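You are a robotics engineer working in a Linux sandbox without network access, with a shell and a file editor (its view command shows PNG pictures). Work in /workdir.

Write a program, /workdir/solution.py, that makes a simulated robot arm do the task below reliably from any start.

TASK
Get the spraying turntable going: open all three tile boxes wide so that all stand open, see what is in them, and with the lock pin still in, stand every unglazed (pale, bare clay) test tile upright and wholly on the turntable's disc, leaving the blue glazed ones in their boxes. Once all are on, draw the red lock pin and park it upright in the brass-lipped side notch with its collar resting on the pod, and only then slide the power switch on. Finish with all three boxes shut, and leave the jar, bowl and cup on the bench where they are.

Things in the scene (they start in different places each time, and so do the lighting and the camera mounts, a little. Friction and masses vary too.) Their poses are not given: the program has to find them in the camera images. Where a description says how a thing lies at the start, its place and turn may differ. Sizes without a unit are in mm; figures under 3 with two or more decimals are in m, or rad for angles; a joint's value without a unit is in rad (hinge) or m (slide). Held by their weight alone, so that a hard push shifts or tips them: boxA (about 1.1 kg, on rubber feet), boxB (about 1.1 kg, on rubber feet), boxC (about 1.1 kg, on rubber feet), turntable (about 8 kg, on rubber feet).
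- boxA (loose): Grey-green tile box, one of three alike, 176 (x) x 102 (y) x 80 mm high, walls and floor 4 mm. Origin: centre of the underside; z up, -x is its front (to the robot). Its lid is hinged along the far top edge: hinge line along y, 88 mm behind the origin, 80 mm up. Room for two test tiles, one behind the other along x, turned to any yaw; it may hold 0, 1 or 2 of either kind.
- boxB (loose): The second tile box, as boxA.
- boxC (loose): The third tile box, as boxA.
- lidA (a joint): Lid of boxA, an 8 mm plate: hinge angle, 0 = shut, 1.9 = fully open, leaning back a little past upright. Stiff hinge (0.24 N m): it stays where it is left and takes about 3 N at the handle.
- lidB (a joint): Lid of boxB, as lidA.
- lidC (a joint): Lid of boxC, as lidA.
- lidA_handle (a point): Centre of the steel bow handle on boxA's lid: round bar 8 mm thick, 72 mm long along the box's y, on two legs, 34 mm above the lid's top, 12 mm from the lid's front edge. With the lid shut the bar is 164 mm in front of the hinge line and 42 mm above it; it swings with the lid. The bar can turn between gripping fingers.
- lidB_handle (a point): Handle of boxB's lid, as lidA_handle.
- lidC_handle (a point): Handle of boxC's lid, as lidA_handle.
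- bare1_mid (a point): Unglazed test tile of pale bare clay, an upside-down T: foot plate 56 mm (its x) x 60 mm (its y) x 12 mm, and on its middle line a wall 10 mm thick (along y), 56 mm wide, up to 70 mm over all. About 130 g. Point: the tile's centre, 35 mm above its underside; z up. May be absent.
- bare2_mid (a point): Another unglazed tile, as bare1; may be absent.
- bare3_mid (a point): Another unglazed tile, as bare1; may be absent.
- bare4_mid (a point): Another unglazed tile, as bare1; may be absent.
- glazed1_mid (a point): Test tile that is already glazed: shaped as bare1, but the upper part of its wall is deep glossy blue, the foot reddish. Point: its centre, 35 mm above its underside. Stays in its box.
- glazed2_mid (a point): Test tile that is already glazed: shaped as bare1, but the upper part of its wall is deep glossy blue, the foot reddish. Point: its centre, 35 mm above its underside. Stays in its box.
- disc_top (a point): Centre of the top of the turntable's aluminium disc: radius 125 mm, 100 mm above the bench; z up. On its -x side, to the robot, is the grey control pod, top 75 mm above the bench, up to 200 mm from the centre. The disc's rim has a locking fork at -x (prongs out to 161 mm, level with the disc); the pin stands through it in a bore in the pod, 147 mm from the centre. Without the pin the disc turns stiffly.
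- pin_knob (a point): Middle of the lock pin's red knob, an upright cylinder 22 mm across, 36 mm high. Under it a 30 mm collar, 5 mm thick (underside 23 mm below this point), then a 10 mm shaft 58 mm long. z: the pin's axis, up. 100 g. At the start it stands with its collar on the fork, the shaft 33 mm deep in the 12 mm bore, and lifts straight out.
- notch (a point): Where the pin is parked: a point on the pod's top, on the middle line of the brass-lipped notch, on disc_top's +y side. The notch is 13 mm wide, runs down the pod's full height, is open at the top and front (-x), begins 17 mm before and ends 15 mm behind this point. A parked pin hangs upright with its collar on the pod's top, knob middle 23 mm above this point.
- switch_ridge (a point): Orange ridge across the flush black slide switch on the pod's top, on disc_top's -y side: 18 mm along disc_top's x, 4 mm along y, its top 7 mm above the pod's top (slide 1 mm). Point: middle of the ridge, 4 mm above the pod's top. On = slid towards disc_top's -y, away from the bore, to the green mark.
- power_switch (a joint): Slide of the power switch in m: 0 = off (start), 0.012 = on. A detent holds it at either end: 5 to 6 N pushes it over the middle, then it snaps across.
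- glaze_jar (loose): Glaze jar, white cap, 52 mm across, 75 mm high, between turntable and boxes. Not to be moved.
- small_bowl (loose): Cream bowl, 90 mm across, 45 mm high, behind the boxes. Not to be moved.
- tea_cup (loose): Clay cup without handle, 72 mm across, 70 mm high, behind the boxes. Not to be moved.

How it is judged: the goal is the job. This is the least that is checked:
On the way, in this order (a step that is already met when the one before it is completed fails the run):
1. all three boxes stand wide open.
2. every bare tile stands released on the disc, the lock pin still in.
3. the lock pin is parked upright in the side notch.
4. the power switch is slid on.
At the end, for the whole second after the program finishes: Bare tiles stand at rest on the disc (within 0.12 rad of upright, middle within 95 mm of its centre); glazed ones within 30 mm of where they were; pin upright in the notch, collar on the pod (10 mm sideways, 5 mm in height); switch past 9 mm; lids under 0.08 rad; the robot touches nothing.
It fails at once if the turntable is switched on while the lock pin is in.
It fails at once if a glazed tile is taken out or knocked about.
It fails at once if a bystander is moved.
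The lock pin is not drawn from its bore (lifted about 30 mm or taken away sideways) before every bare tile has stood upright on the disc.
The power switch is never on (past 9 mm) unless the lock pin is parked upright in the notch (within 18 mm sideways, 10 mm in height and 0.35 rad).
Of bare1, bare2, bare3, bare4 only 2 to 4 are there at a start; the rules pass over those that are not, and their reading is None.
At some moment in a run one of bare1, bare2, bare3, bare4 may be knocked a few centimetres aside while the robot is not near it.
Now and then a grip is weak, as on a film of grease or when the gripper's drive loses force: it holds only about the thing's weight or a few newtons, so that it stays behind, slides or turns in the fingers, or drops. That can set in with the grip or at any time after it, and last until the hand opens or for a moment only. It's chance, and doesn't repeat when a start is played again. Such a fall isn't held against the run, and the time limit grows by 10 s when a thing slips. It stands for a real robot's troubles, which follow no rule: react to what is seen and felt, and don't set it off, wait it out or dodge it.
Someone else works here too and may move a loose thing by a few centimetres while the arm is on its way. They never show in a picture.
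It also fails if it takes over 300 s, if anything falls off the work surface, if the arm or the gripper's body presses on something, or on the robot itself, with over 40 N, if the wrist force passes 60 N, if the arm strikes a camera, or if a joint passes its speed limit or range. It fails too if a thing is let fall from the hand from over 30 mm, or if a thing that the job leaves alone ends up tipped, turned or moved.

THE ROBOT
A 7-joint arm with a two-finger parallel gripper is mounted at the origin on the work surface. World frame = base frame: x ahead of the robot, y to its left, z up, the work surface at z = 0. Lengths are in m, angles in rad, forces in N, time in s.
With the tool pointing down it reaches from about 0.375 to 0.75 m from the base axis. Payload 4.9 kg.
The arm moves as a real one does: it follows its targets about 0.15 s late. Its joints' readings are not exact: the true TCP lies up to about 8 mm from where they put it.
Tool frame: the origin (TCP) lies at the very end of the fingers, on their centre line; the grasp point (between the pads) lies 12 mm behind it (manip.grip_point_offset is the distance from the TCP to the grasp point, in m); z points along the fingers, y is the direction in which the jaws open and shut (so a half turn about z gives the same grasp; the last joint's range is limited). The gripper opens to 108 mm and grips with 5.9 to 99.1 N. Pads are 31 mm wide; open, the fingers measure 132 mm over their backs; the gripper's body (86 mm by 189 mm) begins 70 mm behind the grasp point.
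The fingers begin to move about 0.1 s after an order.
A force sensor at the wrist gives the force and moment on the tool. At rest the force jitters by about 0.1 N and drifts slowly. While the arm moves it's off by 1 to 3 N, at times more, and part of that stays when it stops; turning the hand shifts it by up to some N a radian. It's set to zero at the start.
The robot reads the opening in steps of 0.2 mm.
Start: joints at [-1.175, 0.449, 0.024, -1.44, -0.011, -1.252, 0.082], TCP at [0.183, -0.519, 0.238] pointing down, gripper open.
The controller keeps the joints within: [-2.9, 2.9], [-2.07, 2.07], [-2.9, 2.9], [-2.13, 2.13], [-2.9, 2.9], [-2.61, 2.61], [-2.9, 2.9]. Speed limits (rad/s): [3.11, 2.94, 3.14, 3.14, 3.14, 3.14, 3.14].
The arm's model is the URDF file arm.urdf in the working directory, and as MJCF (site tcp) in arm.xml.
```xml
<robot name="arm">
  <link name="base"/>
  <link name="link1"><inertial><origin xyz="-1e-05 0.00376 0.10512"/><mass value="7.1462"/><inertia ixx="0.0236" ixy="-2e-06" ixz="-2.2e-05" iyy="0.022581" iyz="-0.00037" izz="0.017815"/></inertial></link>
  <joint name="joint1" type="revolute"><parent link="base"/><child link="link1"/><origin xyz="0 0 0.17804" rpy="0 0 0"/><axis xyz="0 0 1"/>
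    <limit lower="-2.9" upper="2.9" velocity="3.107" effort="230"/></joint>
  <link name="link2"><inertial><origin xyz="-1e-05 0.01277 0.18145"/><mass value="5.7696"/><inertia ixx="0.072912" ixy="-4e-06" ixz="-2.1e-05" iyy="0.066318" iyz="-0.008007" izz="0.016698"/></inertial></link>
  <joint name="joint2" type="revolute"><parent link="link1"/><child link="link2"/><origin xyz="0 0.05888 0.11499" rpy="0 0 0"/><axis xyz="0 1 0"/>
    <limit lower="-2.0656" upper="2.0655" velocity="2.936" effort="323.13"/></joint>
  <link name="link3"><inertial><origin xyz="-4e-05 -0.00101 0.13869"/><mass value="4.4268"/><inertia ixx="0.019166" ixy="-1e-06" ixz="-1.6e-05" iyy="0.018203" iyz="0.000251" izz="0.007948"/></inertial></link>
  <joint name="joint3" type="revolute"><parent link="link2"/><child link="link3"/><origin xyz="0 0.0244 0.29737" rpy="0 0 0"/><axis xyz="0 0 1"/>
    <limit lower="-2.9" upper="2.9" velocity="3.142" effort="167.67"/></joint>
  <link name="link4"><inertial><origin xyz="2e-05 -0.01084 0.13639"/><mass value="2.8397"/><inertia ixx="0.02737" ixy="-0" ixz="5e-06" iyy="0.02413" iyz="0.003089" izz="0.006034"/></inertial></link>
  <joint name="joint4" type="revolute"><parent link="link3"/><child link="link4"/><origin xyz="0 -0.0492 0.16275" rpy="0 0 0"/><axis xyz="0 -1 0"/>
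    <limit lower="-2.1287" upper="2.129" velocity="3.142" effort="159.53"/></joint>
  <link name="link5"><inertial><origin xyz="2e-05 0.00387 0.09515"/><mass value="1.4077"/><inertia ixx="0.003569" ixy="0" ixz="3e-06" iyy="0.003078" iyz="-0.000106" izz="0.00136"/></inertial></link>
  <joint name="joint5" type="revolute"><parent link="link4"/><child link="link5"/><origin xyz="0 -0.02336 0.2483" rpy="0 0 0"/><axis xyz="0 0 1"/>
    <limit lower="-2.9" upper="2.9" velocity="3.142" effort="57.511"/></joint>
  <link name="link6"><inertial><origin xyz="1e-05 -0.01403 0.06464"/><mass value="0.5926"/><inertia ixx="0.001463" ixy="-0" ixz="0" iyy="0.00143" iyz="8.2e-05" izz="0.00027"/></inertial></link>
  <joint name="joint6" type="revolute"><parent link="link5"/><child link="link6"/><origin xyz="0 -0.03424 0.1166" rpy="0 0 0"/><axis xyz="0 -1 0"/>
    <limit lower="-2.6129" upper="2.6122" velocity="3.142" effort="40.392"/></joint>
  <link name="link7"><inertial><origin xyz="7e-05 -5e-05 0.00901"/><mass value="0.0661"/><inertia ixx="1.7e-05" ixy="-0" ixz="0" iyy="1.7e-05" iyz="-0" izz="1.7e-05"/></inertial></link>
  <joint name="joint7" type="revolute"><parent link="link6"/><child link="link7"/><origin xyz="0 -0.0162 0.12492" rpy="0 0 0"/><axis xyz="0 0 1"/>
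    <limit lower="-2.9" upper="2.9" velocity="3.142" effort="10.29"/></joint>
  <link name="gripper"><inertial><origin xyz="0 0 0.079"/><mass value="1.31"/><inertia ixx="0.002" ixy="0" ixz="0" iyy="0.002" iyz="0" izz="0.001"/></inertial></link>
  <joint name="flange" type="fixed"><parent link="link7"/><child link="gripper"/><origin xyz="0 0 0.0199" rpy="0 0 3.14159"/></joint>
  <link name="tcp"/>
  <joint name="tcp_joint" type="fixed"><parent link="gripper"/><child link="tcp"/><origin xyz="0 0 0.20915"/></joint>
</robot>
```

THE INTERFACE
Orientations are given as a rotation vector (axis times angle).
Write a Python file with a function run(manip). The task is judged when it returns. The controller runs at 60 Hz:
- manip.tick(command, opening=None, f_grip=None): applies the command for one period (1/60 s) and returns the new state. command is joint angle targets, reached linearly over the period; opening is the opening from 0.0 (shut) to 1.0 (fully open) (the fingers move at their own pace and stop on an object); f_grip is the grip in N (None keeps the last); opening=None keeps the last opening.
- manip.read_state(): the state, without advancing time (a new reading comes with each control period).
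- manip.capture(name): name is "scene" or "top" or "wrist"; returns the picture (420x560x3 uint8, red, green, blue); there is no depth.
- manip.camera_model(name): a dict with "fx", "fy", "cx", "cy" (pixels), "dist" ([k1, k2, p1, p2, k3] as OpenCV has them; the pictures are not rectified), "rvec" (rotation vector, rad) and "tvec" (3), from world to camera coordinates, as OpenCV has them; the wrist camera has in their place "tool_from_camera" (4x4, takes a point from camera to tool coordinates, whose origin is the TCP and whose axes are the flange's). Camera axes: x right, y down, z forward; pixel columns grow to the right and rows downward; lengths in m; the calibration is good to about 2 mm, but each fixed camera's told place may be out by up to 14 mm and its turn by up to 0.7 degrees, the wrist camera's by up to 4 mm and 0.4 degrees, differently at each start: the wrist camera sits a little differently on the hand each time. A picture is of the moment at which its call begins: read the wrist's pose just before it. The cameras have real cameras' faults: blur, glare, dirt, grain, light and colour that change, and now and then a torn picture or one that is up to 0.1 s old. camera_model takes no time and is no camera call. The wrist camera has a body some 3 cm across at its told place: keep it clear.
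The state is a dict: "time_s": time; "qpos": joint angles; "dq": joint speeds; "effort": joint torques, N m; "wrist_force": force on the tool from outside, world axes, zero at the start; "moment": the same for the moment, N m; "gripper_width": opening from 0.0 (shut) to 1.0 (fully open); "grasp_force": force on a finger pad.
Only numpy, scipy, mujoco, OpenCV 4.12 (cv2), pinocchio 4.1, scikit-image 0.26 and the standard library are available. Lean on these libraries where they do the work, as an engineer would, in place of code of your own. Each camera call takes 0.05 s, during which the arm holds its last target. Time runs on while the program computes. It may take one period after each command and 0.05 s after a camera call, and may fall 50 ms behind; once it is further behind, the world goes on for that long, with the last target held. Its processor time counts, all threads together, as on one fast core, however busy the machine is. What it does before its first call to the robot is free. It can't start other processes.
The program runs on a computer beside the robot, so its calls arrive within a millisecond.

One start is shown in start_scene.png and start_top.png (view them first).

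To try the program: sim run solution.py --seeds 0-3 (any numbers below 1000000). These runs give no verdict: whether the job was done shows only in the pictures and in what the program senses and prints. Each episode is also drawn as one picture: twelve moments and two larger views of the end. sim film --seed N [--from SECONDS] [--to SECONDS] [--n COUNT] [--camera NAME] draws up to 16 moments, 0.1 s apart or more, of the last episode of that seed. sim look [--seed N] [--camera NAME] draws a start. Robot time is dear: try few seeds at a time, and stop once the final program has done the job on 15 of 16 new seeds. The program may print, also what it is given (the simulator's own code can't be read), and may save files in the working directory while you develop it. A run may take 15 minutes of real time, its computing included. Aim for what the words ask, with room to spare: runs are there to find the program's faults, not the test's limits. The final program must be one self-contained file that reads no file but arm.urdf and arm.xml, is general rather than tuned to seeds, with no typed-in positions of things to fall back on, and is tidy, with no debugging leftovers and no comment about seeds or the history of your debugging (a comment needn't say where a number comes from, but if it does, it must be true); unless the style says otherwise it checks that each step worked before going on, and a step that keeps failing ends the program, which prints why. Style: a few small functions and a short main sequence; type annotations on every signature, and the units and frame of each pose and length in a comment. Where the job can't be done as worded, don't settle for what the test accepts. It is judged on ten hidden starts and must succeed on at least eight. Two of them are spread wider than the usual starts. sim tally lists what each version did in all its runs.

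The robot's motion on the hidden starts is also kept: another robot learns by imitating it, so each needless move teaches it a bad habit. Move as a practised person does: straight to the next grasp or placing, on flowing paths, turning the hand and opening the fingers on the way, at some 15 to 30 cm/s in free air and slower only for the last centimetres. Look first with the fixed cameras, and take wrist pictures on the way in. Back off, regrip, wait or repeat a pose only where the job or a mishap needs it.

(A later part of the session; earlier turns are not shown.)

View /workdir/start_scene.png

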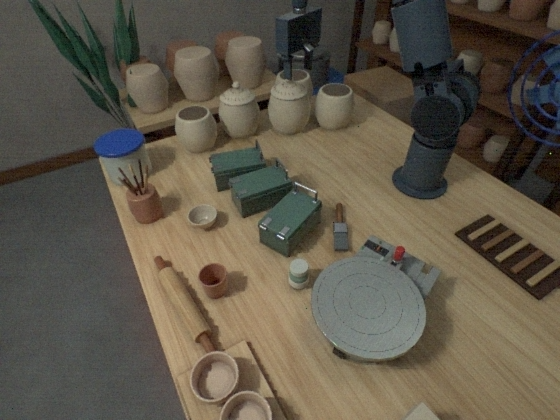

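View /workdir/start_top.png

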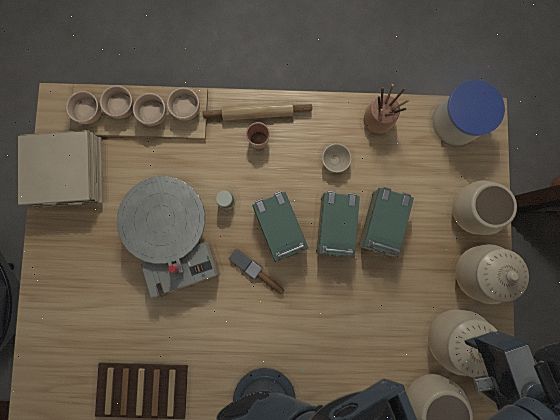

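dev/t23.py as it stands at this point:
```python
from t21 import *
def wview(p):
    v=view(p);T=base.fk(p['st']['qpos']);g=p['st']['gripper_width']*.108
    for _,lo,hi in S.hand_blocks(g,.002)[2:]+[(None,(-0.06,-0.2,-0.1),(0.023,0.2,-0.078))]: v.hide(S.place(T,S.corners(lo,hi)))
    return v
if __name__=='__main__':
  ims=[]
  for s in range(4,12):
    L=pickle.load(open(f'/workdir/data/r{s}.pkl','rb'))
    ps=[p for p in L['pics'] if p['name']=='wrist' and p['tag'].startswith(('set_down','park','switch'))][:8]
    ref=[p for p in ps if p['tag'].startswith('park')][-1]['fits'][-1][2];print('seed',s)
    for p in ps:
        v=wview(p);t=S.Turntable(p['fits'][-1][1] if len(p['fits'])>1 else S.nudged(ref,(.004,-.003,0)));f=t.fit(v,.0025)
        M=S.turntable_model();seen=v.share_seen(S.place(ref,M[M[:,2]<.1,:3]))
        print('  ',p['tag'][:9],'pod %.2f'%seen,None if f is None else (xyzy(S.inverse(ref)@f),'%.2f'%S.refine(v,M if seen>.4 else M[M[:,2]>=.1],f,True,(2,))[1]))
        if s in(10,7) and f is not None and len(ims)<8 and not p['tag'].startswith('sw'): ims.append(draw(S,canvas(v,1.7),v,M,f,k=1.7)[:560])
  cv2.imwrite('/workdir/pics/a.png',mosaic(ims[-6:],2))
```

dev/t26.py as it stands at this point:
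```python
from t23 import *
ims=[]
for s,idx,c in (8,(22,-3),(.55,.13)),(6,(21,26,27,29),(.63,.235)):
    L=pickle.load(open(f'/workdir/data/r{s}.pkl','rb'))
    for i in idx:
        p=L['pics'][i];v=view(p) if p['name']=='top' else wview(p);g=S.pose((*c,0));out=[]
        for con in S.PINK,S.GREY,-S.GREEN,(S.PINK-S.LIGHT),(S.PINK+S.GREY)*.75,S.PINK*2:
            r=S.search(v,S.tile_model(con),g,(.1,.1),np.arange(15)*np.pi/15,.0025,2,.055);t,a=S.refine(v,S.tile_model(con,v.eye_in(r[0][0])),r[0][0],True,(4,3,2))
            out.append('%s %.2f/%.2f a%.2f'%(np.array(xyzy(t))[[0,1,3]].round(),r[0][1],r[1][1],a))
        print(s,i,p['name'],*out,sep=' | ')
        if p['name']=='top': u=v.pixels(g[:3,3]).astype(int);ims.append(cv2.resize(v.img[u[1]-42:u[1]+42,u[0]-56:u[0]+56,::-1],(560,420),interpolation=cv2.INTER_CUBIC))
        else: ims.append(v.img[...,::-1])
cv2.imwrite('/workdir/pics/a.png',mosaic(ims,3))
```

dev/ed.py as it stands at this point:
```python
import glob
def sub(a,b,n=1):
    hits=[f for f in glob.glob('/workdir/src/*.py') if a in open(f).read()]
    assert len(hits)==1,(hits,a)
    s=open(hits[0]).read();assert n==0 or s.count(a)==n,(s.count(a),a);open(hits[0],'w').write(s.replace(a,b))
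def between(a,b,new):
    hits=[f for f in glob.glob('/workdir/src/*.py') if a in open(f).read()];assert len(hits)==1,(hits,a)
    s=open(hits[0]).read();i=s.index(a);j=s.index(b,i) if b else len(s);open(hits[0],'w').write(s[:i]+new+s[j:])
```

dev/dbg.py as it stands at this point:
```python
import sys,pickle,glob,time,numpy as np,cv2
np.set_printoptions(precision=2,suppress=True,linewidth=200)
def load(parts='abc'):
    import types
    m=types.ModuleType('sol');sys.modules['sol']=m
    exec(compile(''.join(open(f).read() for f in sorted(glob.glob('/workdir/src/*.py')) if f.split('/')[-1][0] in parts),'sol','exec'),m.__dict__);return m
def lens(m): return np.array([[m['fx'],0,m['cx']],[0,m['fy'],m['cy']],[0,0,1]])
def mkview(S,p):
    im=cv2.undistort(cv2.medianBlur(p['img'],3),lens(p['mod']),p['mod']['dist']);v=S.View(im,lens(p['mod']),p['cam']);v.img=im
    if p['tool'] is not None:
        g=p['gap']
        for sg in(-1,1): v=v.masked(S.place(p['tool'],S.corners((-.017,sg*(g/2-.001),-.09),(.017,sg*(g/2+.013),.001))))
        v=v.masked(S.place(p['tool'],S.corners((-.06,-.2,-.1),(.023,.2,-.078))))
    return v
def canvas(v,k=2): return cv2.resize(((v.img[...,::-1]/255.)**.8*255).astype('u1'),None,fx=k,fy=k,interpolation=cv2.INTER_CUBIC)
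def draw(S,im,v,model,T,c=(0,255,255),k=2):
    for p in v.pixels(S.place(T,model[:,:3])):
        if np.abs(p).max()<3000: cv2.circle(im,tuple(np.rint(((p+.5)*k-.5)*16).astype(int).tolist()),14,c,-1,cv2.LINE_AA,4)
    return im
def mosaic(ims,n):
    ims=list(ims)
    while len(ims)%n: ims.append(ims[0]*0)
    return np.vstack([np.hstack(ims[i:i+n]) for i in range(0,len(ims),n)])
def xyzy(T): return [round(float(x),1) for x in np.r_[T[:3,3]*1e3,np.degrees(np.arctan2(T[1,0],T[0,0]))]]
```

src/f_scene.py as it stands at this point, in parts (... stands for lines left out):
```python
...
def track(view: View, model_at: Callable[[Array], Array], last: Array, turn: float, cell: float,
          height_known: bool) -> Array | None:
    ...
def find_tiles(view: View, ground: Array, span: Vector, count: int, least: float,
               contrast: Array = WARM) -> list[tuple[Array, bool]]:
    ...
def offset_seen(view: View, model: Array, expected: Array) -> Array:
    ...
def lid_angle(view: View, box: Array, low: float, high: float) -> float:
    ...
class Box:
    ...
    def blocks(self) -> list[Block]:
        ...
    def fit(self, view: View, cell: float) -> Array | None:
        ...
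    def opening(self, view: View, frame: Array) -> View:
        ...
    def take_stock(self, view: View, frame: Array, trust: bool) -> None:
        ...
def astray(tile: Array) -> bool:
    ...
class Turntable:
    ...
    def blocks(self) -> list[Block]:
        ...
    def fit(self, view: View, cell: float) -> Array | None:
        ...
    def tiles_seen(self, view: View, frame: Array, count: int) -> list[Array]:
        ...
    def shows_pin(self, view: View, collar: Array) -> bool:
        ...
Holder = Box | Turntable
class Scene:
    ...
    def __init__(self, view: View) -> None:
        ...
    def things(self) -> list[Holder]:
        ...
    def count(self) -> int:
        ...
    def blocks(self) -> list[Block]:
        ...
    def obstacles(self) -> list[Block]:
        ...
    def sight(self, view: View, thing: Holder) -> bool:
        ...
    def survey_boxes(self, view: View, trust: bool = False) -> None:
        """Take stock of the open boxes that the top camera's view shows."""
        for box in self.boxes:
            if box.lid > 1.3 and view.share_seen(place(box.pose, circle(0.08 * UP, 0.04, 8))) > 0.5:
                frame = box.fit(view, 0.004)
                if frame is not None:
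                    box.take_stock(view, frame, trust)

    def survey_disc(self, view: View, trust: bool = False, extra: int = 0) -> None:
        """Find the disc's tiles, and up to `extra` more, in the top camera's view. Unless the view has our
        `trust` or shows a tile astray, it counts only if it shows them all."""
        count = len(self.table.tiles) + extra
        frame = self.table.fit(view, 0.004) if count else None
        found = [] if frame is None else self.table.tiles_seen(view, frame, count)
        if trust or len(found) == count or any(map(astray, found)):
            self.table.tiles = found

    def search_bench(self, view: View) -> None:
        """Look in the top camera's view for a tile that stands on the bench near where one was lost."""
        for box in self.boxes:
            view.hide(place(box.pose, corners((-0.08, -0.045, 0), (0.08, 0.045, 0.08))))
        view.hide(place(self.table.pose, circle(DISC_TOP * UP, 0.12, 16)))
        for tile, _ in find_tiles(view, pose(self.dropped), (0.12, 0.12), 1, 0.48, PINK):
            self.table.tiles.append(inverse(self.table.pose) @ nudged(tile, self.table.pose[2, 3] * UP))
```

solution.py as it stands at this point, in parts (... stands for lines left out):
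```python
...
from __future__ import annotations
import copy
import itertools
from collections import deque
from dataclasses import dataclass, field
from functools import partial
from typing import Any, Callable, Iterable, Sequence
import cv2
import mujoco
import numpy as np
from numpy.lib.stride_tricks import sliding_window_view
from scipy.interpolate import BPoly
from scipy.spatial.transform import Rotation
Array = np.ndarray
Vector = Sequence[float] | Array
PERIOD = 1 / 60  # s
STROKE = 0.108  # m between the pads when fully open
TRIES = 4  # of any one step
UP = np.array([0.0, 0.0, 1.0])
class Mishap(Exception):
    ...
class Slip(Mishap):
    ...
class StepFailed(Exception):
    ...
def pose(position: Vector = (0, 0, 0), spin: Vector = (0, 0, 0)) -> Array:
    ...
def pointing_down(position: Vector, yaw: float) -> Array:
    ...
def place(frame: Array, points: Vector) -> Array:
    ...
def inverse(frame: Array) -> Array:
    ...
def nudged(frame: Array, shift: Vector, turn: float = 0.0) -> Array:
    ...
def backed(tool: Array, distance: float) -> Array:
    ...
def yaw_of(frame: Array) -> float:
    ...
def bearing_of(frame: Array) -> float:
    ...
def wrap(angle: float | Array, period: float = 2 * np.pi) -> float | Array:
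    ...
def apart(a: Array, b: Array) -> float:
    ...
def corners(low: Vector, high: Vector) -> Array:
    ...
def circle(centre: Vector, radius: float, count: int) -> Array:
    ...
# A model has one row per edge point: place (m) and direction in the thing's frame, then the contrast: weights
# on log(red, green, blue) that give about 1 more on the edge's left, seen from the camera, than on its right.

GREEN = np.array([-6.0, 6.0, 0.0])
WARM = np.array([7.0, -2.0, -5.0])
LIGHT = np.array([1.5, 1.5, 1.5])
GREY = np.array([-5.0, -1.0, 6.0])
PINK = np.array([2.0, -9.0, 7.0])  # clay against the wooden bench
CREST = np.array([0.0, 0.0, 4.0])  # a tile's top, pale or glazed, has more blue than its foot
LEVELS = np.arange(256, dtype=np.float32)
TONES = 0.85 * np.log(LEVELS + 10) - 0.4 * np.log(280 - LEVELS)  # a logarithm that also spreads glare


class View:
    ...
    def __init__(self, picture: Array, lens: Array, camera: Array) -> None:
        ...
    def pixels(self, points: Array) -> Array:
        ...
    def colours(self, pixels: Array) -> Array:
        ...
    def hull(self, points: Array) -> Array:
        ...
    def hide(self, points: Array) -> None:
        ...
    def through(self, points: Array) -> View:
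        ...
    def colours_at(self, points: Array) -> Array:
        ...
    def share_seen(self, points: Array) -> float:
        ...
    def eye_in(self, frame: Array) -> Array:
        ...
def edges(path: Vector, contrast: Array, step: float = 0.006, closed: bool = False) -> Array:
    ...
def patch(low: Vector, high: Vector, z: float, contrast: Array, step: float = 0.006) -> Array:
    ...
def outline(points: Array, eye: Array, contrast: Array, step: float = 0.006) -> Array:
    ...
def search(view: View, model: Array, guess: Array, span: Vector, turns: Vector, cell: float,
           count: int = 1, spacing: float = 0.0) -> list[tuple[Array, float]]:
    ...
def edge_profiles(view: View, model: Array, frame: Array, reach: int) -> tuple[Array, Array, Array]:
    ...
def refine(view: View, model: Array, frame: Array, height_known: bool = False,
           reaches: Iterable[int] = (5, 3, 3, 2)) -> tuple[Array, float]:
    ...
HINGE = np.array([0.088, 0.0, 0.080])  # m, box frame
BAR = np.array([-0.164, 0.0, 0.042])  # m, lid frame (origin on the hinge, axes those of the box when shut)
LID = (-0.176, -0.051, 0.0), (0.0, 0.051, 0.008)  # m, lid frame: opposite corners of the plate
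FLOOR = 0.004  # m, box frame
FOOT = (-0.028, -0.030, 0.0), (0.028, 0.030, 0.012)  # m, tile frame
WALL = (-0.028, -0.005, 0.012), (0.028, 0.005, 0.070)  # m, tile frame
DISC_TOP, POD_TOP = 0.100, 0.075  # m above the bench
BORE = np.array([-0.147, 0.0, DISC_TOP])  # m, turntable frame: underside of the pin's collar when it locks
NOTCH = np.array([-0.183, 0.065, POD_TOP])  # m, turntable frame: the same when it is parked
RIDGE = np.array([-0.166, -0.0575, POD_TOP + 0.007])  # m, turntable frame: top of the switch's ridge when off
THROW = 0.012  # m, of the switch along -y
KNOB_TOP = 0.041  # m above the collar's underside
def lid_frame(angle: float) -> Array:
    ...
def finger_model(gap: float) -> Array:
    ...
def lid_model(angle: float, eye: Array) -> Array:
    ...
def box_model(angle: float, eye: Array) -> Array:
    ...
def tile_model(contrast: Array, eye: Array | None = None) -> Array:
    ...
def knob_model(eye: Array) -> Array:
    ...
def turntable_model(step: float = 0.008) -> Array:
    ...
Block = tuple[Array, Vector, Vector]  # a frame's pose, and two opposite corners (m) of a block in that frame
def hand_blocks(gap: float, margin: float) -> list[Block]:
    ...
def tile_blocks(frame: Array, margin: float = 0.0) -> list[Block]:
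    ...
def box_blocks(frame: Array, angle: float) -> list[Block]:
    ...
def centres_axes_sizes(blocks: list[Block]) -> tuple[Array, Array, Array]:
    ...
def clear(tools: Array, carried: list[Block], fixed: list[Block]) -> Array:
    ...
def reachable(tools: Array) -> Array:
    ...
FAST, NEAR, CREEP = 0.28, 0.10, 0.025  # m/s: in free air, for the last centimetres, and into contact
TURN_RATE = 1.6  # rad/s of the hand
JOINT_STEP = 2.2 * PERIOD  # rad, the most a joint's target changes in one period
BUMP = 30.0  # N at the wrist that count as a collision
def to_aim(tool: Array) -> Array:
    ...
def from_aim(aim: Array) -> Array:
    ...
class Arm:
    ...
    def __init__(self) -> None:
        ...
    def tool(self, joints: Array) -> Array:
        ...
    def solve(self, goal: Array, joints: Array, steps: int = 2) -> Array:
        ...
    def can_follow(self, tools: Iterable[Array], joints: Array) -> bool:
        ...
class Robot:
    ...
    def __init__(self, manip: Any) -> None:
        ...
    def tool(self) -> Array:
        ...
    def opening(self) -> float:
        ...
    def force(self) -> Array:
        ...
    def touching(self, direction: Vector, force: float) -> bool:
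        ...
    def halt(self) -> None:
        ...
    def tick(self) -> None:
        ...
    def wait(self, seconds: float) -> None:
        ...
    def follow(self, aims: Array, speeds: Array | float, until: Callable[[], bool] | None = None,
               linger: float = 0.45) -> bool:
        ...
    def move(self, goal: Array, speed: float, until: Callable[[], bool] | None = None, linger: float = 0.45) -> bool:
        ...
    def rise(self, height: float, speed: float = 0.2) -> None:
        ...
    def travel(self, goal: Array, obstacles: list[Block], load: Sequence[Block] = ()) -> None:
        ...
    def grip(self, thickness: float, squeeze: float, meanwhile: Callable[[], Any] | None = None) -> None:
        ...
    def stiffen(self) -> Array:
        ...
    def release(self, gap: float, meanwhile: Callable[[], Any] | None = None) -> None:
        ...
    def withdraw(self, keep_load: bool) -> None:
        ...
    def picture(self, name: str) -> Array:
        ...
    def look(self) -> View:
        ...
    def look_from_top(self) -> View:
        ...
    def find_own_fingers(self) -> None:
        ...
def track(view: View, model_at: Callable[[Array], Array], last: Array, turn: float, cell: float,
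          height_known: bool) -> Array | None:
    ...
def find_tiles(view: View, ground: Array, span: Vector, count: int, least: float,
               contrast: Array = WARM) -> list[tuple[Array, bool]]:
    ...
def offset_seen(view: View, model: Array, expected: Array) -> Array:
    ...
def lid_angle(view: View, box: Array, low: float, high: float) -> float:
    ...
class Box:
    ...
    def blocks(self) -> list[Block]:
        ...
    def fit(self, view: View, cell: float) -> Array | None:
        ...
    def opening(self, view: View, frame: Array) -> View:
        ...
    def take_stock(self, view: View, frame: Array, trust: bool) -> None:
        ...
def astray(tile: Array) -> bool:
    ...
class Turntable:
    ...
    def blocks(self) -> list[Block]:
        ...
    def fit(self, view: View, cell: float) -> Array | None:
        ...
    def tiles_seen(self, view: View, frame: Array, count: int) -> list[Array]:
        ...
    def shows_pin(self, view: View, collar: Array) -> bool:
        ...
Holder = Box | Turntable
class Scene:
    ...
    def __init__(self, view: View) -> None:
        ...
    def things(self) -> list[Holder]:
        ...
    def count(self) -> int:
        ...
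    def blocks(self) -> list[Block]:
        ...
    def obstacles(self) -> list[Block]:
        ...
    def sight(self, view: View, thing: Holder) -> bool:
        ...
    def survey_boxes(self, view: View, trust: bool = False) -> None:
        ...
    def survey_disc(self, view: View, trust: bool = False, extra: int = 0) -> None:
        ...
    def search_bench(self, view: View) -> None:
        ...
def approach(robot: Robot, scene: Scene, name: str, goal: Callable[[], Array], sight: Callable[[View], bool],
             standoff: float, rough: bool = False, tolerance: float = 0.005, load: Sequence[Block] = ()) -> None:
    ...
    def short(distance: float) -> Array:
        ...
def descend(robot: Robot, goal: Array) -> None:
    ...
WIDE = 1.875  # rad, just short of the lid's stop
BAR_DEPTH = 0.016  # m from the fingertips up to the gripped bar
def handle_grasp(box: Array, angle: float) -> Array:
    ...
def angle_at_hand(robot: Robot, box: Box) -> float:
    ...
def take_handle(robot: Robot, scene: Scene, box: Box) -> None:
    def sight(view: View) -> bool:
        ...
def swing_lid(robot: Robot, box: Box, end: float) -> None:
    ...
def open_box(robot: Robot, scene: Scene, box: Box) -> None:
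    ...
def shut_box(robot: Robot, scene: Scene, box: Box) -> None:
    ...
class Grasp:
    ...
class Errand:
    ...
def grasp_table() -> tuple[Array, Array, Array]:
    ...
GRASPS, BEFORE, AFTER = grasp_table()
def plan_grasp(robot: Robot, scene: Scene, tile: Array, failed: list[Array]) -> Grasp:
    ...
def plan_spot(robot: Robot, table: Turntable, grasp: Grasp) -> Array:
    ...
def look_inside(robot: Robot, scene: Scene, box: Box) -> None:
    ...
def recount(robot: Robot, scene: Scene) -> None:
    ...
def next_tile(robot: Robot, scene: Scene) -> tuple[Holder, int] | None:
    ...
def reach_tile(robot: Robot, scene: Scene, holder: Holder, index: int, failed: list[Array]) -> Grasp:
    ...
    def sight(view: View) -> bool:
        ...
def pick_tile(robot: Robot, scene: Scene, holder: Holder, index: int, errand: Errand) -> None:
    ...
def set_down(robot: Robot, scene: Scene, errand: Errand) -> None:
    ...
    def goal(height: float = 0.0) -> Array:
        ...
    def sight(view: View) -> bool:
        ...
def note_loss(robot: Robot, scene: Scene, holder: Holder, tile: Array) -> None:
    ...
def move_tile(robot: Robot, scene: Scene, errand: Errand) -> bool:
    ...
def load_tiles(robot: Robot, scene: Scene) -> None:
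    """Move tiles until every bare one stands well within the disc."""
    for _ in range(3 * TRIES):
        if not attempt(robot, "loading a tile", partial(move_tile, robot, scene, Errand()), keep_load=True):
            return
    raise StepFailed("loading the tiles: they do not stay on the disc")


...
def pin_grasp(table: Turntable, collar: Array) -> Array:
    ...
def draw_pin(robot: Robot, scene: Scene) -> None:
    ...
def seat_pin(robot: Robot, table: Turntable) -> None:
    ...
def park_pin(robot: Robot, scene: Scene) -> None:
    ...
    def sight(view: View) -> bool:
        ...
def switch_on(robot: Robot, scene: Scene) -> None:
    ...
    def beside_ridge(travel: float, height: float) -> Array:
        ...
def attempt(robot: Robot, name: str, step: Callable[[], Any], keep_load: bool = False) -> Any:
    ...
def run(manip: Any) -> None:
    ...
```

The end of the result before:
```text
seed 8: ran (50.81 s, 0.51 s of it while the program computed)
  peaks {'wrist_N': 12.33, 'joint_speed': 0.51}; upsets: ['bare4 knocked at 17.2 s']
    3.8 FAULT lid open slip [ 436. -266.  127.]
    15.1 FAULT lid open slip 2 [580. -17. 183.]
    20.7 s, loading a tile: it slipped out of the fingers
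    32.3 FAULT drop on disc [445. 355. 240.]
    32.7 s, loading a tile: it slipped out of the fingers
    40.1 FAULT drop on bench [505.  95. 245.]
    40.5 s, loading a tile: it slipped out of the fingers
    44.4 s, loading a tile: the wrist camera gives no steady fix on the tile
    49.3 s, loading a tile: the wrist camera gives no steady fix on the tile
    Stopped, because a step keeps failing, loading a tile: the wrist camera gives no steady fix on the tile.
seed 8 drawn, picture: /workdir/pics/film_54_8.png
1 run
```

```bash
cd /workdir && python3 dev/show.py 8 tk 19.9 21.2 4;  python3 dev/show.py 8 tk 3.7 4.6 4; python3 dev/show.py 8 ev 40 51 | grep -v 'n=17' | cut -c1-150; python3 - <<'E'
import pickle
L=pickle.load(open(f'/workdir/data/r8.pkl','rb'));print([(i,p['name'],round(p['st']['time_s'],1)) for i,p in enumerate(L['pics'])][-20:])
E
python3 dev/show.py 8 pics 22,23,28,30 1.7
```

View /workdir/pics/a.png

```text
19.91 [569.3  -9.6  42. ] [568.9  -9.6  43.1] F [ 0.2  0.1 -0. ] w31.5/0 g0.0 pick_tile
19.98 [569.3  -9.6  42. ] [569.1  -9.6  42.4] F [ 0.3  0.1 -0.1] w25.6/0 g0.0 pick_tile
20.09 [569.3  -9.6  42. ] [569.4  -9.6  42.1] F [0.5 1.6 1.6] w11.2/0 g1.5 pick_tile
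20.16 [569.3  -9.6  42. ] [569.4  -9.6  42.1] F [-1.5  1.   6.5] w10.0/0 g9.0 pick_tile
20.23 [569.3  -9.6  42.3] [569.4  -9.6  42.1] F [-1.4  1.   6.2] w10.0/0 g9.0 pick_tile
20.29 [569.3  -9.6  43.8] [569.4  -9.6  42.1] F [-0.6  0.6  3.3] w10.0/0 g9.0 pick_tile
20.36 [569.3  -9.6  47.2] [569.5  -9.5  42.3] F [ 0.4 -0.3 -0.8] w10.0/0 g5.0 pick_tile
20.43 [569.3  -9.6  53.5] [568.9  -9.5  43.4] F [ 0.7  0.7 -1.1] w10.0/0 g4.6 pick_tile
20.49 [569.3  -9.6  62.9] [568.2  -9.5  46.7] F [-0.2  1.2 -1.3] w10.0/0 g4.6 pick_tile
20.56 [569.3  -9.6  74.4] [568.1  -9.5  53. ] F [ 0.6  0.5 -1.1] w10.0/0 g4.6 pick_tile
20.62 [569.3  -9.6  87.3] [568.4  -9.7  62.2] F [ 0.5 -0.2 -1. ] w10.0/0 g4.6 pick_tile
20.69 [569.3  -9.6 100.6] [568.7  -9.8  73.5] F [ 0.5 -0.1 -0.7] w9.8/0 g4.5 pick_tile
20.76 [569.3  -9.6 113.9] [569.1  -9.8  86.2] F [-0.5  0.3 -0.7] w2.7/0 g0.0 pick_tile/approach
20.82 [569.3  -9.5 125.3] [569.4  -9.8  99.5] F [ 1.2 -0.3 -0.4] w0.7/0 g0.0 pick_tile/approach
20.89 [569.3  -9.4 132. ] [569.7  -9.7 112.4] F [0.5 0.7 0.5] w0.5/0 g0.0 pick_tile/approach
20.96 [569.3  -9.4 132.6] [570.1  -9.6 123.5] F [ 0.4 -0.5  1.1] w0.5/0 g0.0 pick_tile/approach
21.02 [569.3  -9.4 128.3] [570.5  -9.6 130.4] F [0.2 0.4 2. ] w0.5/32 g0.0 pick_tile/approach
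21.09 [569.3  -9.5 121.6] [570.5  -9.5 131.7] F [0.5 0.1 0.6] w0.5/32 g0.0 pick_tile/approach
21.16 [569.3  -9.6 115.1] [570.4  -9.5 128.8] F [ 0.7 -0.3  1.2] w4.9/32 g0.0 pick_tile/approach
3.71 [ 439.3 -269.4  135.8] [ 434.  -264.   119.6] F [ 0.  -0.1 -2.9] w7.6/0 g12.0 open_box/swing_lid
3.77 [ 442.6 -272.8  145. ] [ 435.8 -265.8  126.8] F [-2.   1.5 -1.9] w7.6/0 g12.0 open_box/swing_lid
3.84 [ 446.6 -276.9  155.1] [ 438.2 -268.2  135. ] F [-1.9  2.7 -1.6] w7.6/13 g12.0 open_box/swing_lid
3.91 [ 451.6 -282.   165.6] [ 441.4 -271.4  144.1] F [ 0.2  1.8 -2.5] w9.3/13 g1.1 open_box/swing_lid
3.98 [ 457.6 -288.1  176.1] [ 446.2 -275.8  154.2] F [-1.5  2.5 -2.2] w12.2/13 g1.1 open_box/swing_lid
4.04 [ 464.2 -294.8  186.3] [ 451.1 -280.7  164.7] F [-2.   3.8 -0.8] w12.7/13 g1.4 open_box/swing_lid
4.11 [ 471.4 -302.2  195.8] [ 456.8 -286.6  175.7] F [-2.6  3.5 -0.8] w12.9/13 g2.0 open_box/swing_lid
4.17 [ 479.2 -310.   204.4] [ 463.3 -293.2  186.2] F [-2.7  4.7  1.8] w12.9/0 g2.6 open_box/swing_lid
4.24 [ 487.4 -318.2  212.2] [ 470.2 -300.2  196. ] F [-5.8  6.9  6.4] w12.4/0 g4.5 open_box/swing_lid
4.31 [ 495.7 -326.6  219.3] [ 477.3 -307.4  204.9] F [-1.1  2.6  0.2] w7.6/0 g12.0 open_box/swing_lid
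4.38 [ 503.9 -334.9  225. ] [ 485.7 -315.8  213. ] F [-5.   7.   6.7] w7.6/0 g12.0 open_box/swing_lid
4.44 [ 511.5 -342.6  229.6] [ 493.9 -324.2  220.2] F [-3.7  5.1  7.4] w7.6/0 g12.0 open_box/swing_lid
4.51 [ 518.4 -349.6  233.1] [ 502.2 -332.6  226.2] F [-2.8  3.8  6.7] w7.6/0 g12.0 open_box/swing_lid
4.58 [ 525.  -356.2  235.5] [ 510.1 -340.6  230.7] F [-1.2  2.9  4. ] w7.6/0 g12.0 open_box/swing_lid
 40.49 MISHAP in set_down/approach: it slipped out of the fingers
 40.49 MISHAP in set_down: it slipped out of the fingers
 41.64    pic22 top fit n=72 (511.7 -358.5 5.3 -33.1) score [0.71, 0.16] agree 0.92
 41.64 find_tiles -> (39.3 1.2 -0.0 12.8)b [8 ms]
 41.64    pic22 top fit n=72 (615.6 -225.7 4.0 -31.5) score [0.86, 0.84] agree 0.90
 41.64    pic22 top fit n=72 (545.0 -180.6 4.0 -35.2) score [0.86, 0.84] agree 0.93
 41.64 find_tiles -> (39.2 1.4 -0.0 -0.5)G (-44.6 3.8 0.0 -4.2)G [12 ms]
 41.64 find_tiles ->  [4 ms]
 41.64    pic22 top fit n=42 (498.9 336.0 0.0 28.5) score [1.0] agree 1.00
 41.64    pic22 top fit n=72 (522.6 389.8 100.0 25.3) score [0.5, 0.48, 0.28] agree 0.62
 41.64    pic22 top fit n=72 (465.4 365.5 100.0 120.0) score [0.5, 0.48, 0.28] agree 0.61
 41.64 find_tiles -> (46.5 35.9 -0.0 -3.2)b (-15.4 41.9 -0.0 91.6)b [32 ms]
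 41.64    pic22 top fit n=72 (544.6 94.8 0.0 115.6) score [0.48] agree 0.90
 41.64 find_tiles -> (26.1 -97.1 0.0 115.6)b [32 ms]
 41.64 plan_grasp -> tile (544.6 94.8 0.0 115.6) [0.0, 0.0, 0.0, 180.0, 32.0, 32.0] [8 ms]
 43.33    pic23 wrist fit n=72 (540.5 109.2 0.0 117.2) score [0.5] agree 0.45
 43.33 find_tiles -> (3.2 14.6 -0.0 88.7)b [12 ms]
 43.63    pic24 wrist fit n=72 (539.1 108.3 0.0 117.8) score [0.35] agree 0.45
 43.63 find_tiles ->  [8 ms]
 43.78    pic25 wrist fit n=72 (583.5 92.1 0.0 39.8) score [0.32] agree 0.13
 43.78 find_tiles ->  [8 ms]
 43.93    pic26 wrist fit n=72 (536.4 106.0 0.0 128.3) score [0.35] agree 0.17
 43.93 find_tiles ->  [4 ms]
 44.08    pic27 wrist fit n=72 (539.2 108.3 0.0 117.8) score [0.38] agree 0.46
 44.08 find_tiles ->  [12 ms]
 44.23    pic28 wrist fit n=72 (538.9 107.5 0.0 122.8) score [0.4] agree 0.25
 44.23 find_tiles ->  [12 ms]
 44.38 MISHAP in pick_tile/approach: the wrist camera gives no steady fix on the tile
 44.38 MISHAP in pick_tile: the wrist camera gives no steady fix on the tile
 46.52    pic29 top fit n=72 (511.8 -358.8 5.3 -32.7) score [0.71, 0.18] agree 0.89
 46.52 find_tiles -> (39.5 1.2 -0.0 13.2)b [8 ms]
 46.52    pic29 top fit n=72 (615.7 -225.7 4.0 -30.0) score [0.87, 0.84] agree 0.96
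 46.52    pic29 top fit n=72 (544.6 -180.8 4.0 -35.2) score [0.87, 0.84] agree 0.92
 46.52 find_tiles -> (39.2 1.2 -0.0 1.2)G (-44.9 2.6 0.0 -3.9)G [8 ms]
 46.52 find_tiles ->  [4 ms]
 46.52    pic29 top fit n=42 (498.9 336.0 0.0 28.5) score [1.0] agree 1.00
 46.52    pic29 top fit n=72 (523.9 389.9 100.0 24.4) score [0.51, 0.46, 0.26] agree 0.61
 46.52    pic29 top fit n=72 (465.1 365.2 100.0 119.7) score [0.51, 0.46, 0.26] agree 0.62
 46.52 find_tiles -> (47.7 35.4 -0.0 -4.0)b (-15.8 41.7 -0.0 91.3)b [24 ms]
 46.52    pic29 top fit n=72 (544.8 94.8 0.0 116.0) score [0.5] agree 0.94
 46.52 find_tiles -> (26.3 -97.0 0.0 116.0)b [28 ms]
 46.52 plan_grasp -> tile (544.8 94.8 0.0 116.0) [0.0, 0.0, 0.0, 180.0, 32.0, 32.0] [4 ms]
 48.22    pic30 wrist fit n=72 (540.4 109.1 0.0 116.6) score [0.47] agree 0.46
 48.22 find_tiles ->  [8 ms]
 48.37    pic31 wrist fit n=72 (540.6 109.2 0.0 117.3) score [0.43] agree 0.52
 48.37 find_tiles -> (3.1 14.6 -0.0 88.8)b [8 ms]
 48.67    pic32 wrist fit n=72 (583.9 92.6 0.0 38.0) score [0.33] agree 0.09
 48.67 find_tiles ->  [8 ms]
 48.82    pic33 wrist fit n=72 (583.9 92.4 0.0 38.3) score [0.33] agree 0.10
 48.82 find_tiles ->  [8 ms]
 48.97    pic34 wrist fit n=72 (536.6 105.6 0.0 128.3) score [0.35] agree 0.17
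 48.97 find_tiles ->  [8 ms]
 49.12    pic35 wrist fit n=72 (536.4 106.5 0.0 128.0) score [0.37] agree 0.23
 49.12 find_tiles ->  [12 ms]
 49.27 MISHAP in pick_tile/approach: the wrist camera gives no steady fix on the tile
 49.27 MISHAP in pick_tile: the wrist camera gives no steady fix on the tile
[(18, 'wrist', 32.4), (19, 'top', 34.2), (20, 'wrist', 36.6), (21, 'top', 37.6), (22, 'top', 41.6), (23, 'wrist', 43.3), (24, 'wrist', 43.6), (25, 'wrist', 43.8), (26, 'wrist', 43.9), (27, 'wrist', 44.1), (28, 'wrist', 44.2), (29, 'top', 46.5), (30, 'wrist', 48.2), (31, 'wrist', 48.4), (32, 'wrist', 48.7), (33, 'wrist', 48.8), (34, 'wrist', 49.0), (35, 'wrist', 49.1), (36, 'top', 49.3), (37, 'scene', 49.3)]
```

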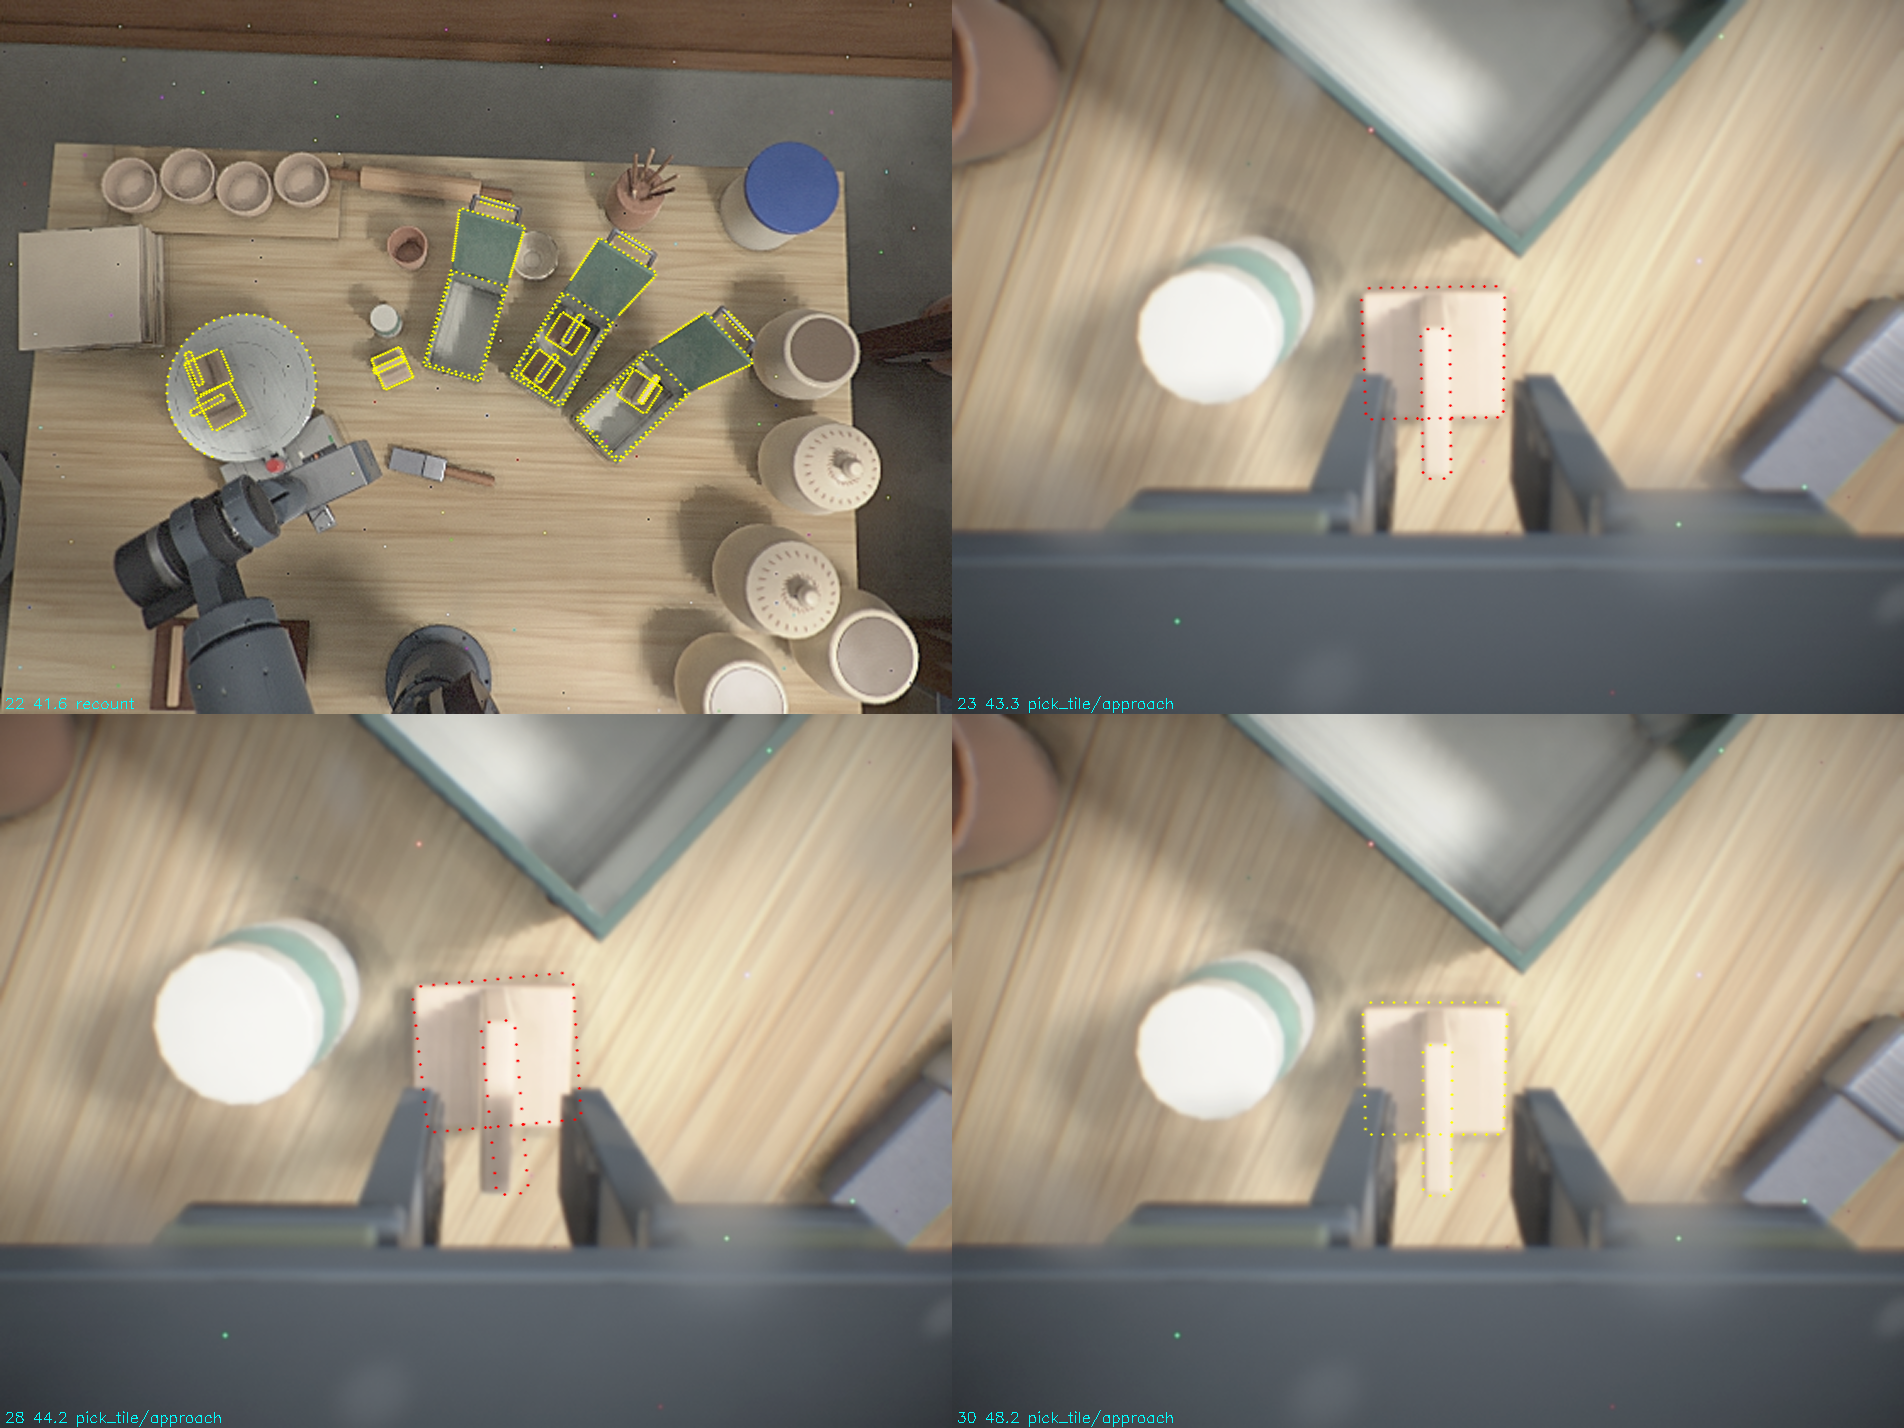

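```bash
cd /workdir/dev && cat > t26.py <<'E'
from t23 import *
cons={'P':S.PINK,'P2':S.PINK*2,'P3':S.PINK*3,'P2+L':S.PINK*2+S.LIGHT,'(6,-16,10)':np.array([6.,-16,10]),'(0,-14,14)':np.array([0.,-14,14]),'(8,-22,14)':np.array([8.,-22,14])};print(list(cons))
for s,idx,c in (8,range(22,36),(.54,.105)),(6,(21,26,27,28,29,30),(.633,.24)):
    L=pickle.load(open(f'/workdir/data/r{s}.pkl','rb'))
    for i in idx:
        p=L['pics'][i];v=view(p) if p['name']=='top' else wview(p);g=S.pose((*c,0));out=[]
        for con in cons.values():
            r=S.search(v,S.tile_model(con),g,(.04,.04),np.arange(15)*np.pi/15,.0025,1,.055);t,a=S.refine(v,S.tile_model(con,v.eye_in(r[0][0])),r[0][0],True,(4,3,2))
            out.append('%3.0f %3.0f %3.0f %.2f'%(*np.array(xyzy(t))[[0,1,3]],(r[0][1]+a)/2))
        print(s,i,p['name'][0],*out,sep=' | ')
E
python3 t26.py
```

```text
['P', 'P2', 'P3', 'P2+L', '(6,-16,10)', '(0,-14,14)', '(8,-22,14)']
8 | 22 | t | 545  95 116 0.70 | 545  95 116 0.79 | 545  95 116 0.85 | 545  95 115 0.91 | 545  95 116 0.75 | 545  95 116 0.77 | 545  95 116 0.81
8 | 23 | w | 540 109 117 0.48 | 540 109 117 0.55 | 540 109 117 0.58 | 539 110 119 0.64 | 540 110 117 0.54 | 540 109 117 0.55 | 540 110 117 0.57
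8 | 24 | w | 536 107 127 0.31 | 536 107 118 0.42 | 536 107 118 0.42 | 539 109 120 0.46 | 538 104 127 0.34 | 536 106 118 0.41 | 539 104 127 0.40
8 | 25 | w | 535 106 130 0.27 | 535 106 129 0.34 | 535 106 129 0.37 | 539 109 120 0.42 | 538 100 134 0.32 | 535 106 130 0.36 | 538 100 134 0.34
8 | 26 | w | 536 106 130 0.24 | 536 106 129 0.36 | 536 106 129 0.42 | 539 109 120 0.45 | 532 105 116 0.42 | 536 106 130 0.36 | 532 105 116 0.48
8 | 27 | w | 539 103 129 0.29 | 539 104 129 0.37 | 540 103 130 0.39 | 540 109 119 0.50 | 539 104 128 0.35 | 536 106 129 0.33 | 539 104 129 0.39
8 | 28 | w | 539 104 129 0.29 | 537 107 128 0.39 | 537 108 128 0.41 | 540 110 119 0.54 | 539 104 129 0.35 | 538 107 128 0.38 | 539 104 129 0.40
8 | 29 | t | 545  95 116 0.73 | 545  95 116 0.84 | 545  95 116 0.89 | 545  95 115 0.93 | 545  95 116 0.79 | 545  95 116 0.83 | 545  95 116 0.85
8 | 30 | w | 540 109 117 0.48 | 540 109 117 0.55 | 540 109 117 0.57 | 539 110 119 0.68 | 540 109 117 0.51 | 541 109 117 0.54 | 540 109 117 0.54
8 | 31 | w | 540 109 117 0.49 | 541 109 117 0.55 | 541 109 117 0.56 | 540 110 118 0.59 | 540 110 117 0.54 | 541 109 117 0.55 | 540 110 117 0.58
8 | 32 | w | 535 104 131 0.26 | 533 106 117 0.45 | 535 105 130 0.35 | 539 109 120 0.39 | 532 105 116 0.44 | 535 105 130 0.35 | 532 105 117 0.44
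8 | 33 | w | 537 102 132 0.25 | 537 102 132 0.34 | 536 106 128 0.42 | 539 109 121 0.38 | 537 101 133 0.29 | 536 107 128 0.37 | 537 102 133 0.30
8 | 34 | w | 536 105 130 0.24 | 532 105 116 0.45 | 532 105 117 0.46 | 539 109 120 0.43 | 532 105 116 0.41 | 535 106 130 0.35 | 532 105 116 0.46
8 | 35 | w | 539 104 129 0.28 | 539 104 130 0.35 | 539 104 130 0.39 | 539 109 119 0.53 | 539 104 130 0.33 | 536 106 129 0.38 | 539 104 130 0.38
6 | 21 | t | 625 239 130 0.47 | 624 239 130 0.53 | 624 239 131 0.55 | 627 236 131 0.49 | 624 240 129 0.53 | 624 238 132 0.50 | 624 241 128 0.57
6 | 26 | t | 658 258  43 0.61 | 658 258  42 0.65 | 658 258  42 0.69 | 659 259  44 0.65 | 658 257  42 0.63 | 659 258  43 0.67 | 658 257  42 0.65
6 | 27 | w | 633 247 133 0.40 | 633 247 133 0.45 | 633 247 133 0.47 | 633 247 133 0.44 | 633 247 133 0.44 | 633 247 133 0.44 | 633 247 133 0.45
6 | 28 | w | 634 246 135 0.39 | 668 250  95 0.36 | 668 250  95 0.38 | 650 261  42 0.42 | 634 246 137 0.39 | 668 250  95 0.36 | 634 246 138 0.40
6 | 29 | w | 633 247 132 0.35 | 666 243  38 0.40 | 666 243  38 0.42 | 652 208 174 0.40 | 666 243  38 0.35 | 666 243  38 0.38 | 666 243  38 0.37
6 | 30 | w | 667 234  85 0.30 | 667 234  85 0.38 | 652 256  61 0.38 | 650 208 163 0.37 | 667 234  85 0.33 | 667 234  85 0.34 | 667 234  85 0.38
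```

```bash
cd /workdir/dev && python3 - <<'E'
from ed import *
sub('PINK = np.array([2.0, -9.0, 7.0])','PINK = np.array([5.5, -16.5, 15.5])')
sub('TRIES = 4','TRIES = 5')
sub('for _ in range(3 * TRIES):','for _ in range(10):')
between('        for box in self.boxes:\n            view.hide(','\n\n# -----','''        frame = self.table.fit(view, 0.004)
        if frame is not None:
            view.hide(place(frame, circle(DISC_TOP * UP, 0.12, 16)))
            for box in self.boxes:
                view.hide(place(box.pose, corners((-0.08, -0.045, 0), (0.08, 0.045, 0.08))))
            found = find_tiles(view, pose(self.dropped + frame[2, 3] * UP), (0.12, 0.12), 1, 0.62, PINK)
            self.table.tiles += [inverse(frame) @ tile for tile, _ in found]
''') if False else None
s=open('/workdir/src/f_scene.py').read();i=s.index('        for box in self.boxes:\n            view.hide(')
open('/workdir/src/f_scene.py','w').write(s[:i]+'''        frame = self.table.fit(view, 0.004)
        if frame is not None:
            view.hide(place(frame, circle(DISC_TOP * UP, 0.12, 16)))
            for box in self.boxes:
                view.hide(place(box.pose, corners((-0.08, -0.045, 0), (0.08, 0.045, 0.08))))
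            found = find_tiles(view, pose(self.dropped + frame[2, 3] * UP), (0.12, 0.12), 1, 0.62, PINK)
            self.table.tiles += [inverse(frame) @ tile for tile, _ in found]


''')
E
cat > weak.py <<'E'
from dbg import *
import itertools,os
for f in sorted(glob.glob('/workdir/data/r[0-9]*.pkl'),key=os.path.getmtime)[-int(sys.argv[1]):]:
    L=pickle.load(open(f,'rb'));T=L['ticks'];out=[]
    w=[i>12 and all(t[1]==0 for t in T[i-12:i+1]) and T[i][3]['gripper_width']>.06 and abs(T[i][3]['gripper_width']-T[i-4][3]['gripper_width'])<.003 and T[i][3]['grasp_force']<.75*min(t[2] for t in T[i-12:i+1]) for i in range(len(T))]
    for k,g in itertools.groupby(range(len(T)),lambda i:w[i]):
        g=list(g)
        if k and len(g)>2: out.append('%.1f-%.1f %s g%.1f/%.0f'%(T[g[0]][3]['time_s'],T[g[-1]][3]['time_s'],T[g[0]][4],np.mean([T[i][3]['grasp_force'] for i in g]),T[g[-1]][2]))
    print(f.split('/')[-1],out)
E
python3 weak.py 20
```

```text
r0.pkl []
r2.pkl []
r3.pkl []
r4.pkl ['30.0-30.4 pick_tile g5.5/22']
r10.pkl []
r11.pkl []
r5.pkl []
r9.pkl []
r1.pkl []
r7.pkl []
r6.pkl ['25.3-25.3 set_down/approach g11.8/22']
r8.pkl ['20.3-20.7 pick_tile g4.8/22']
```

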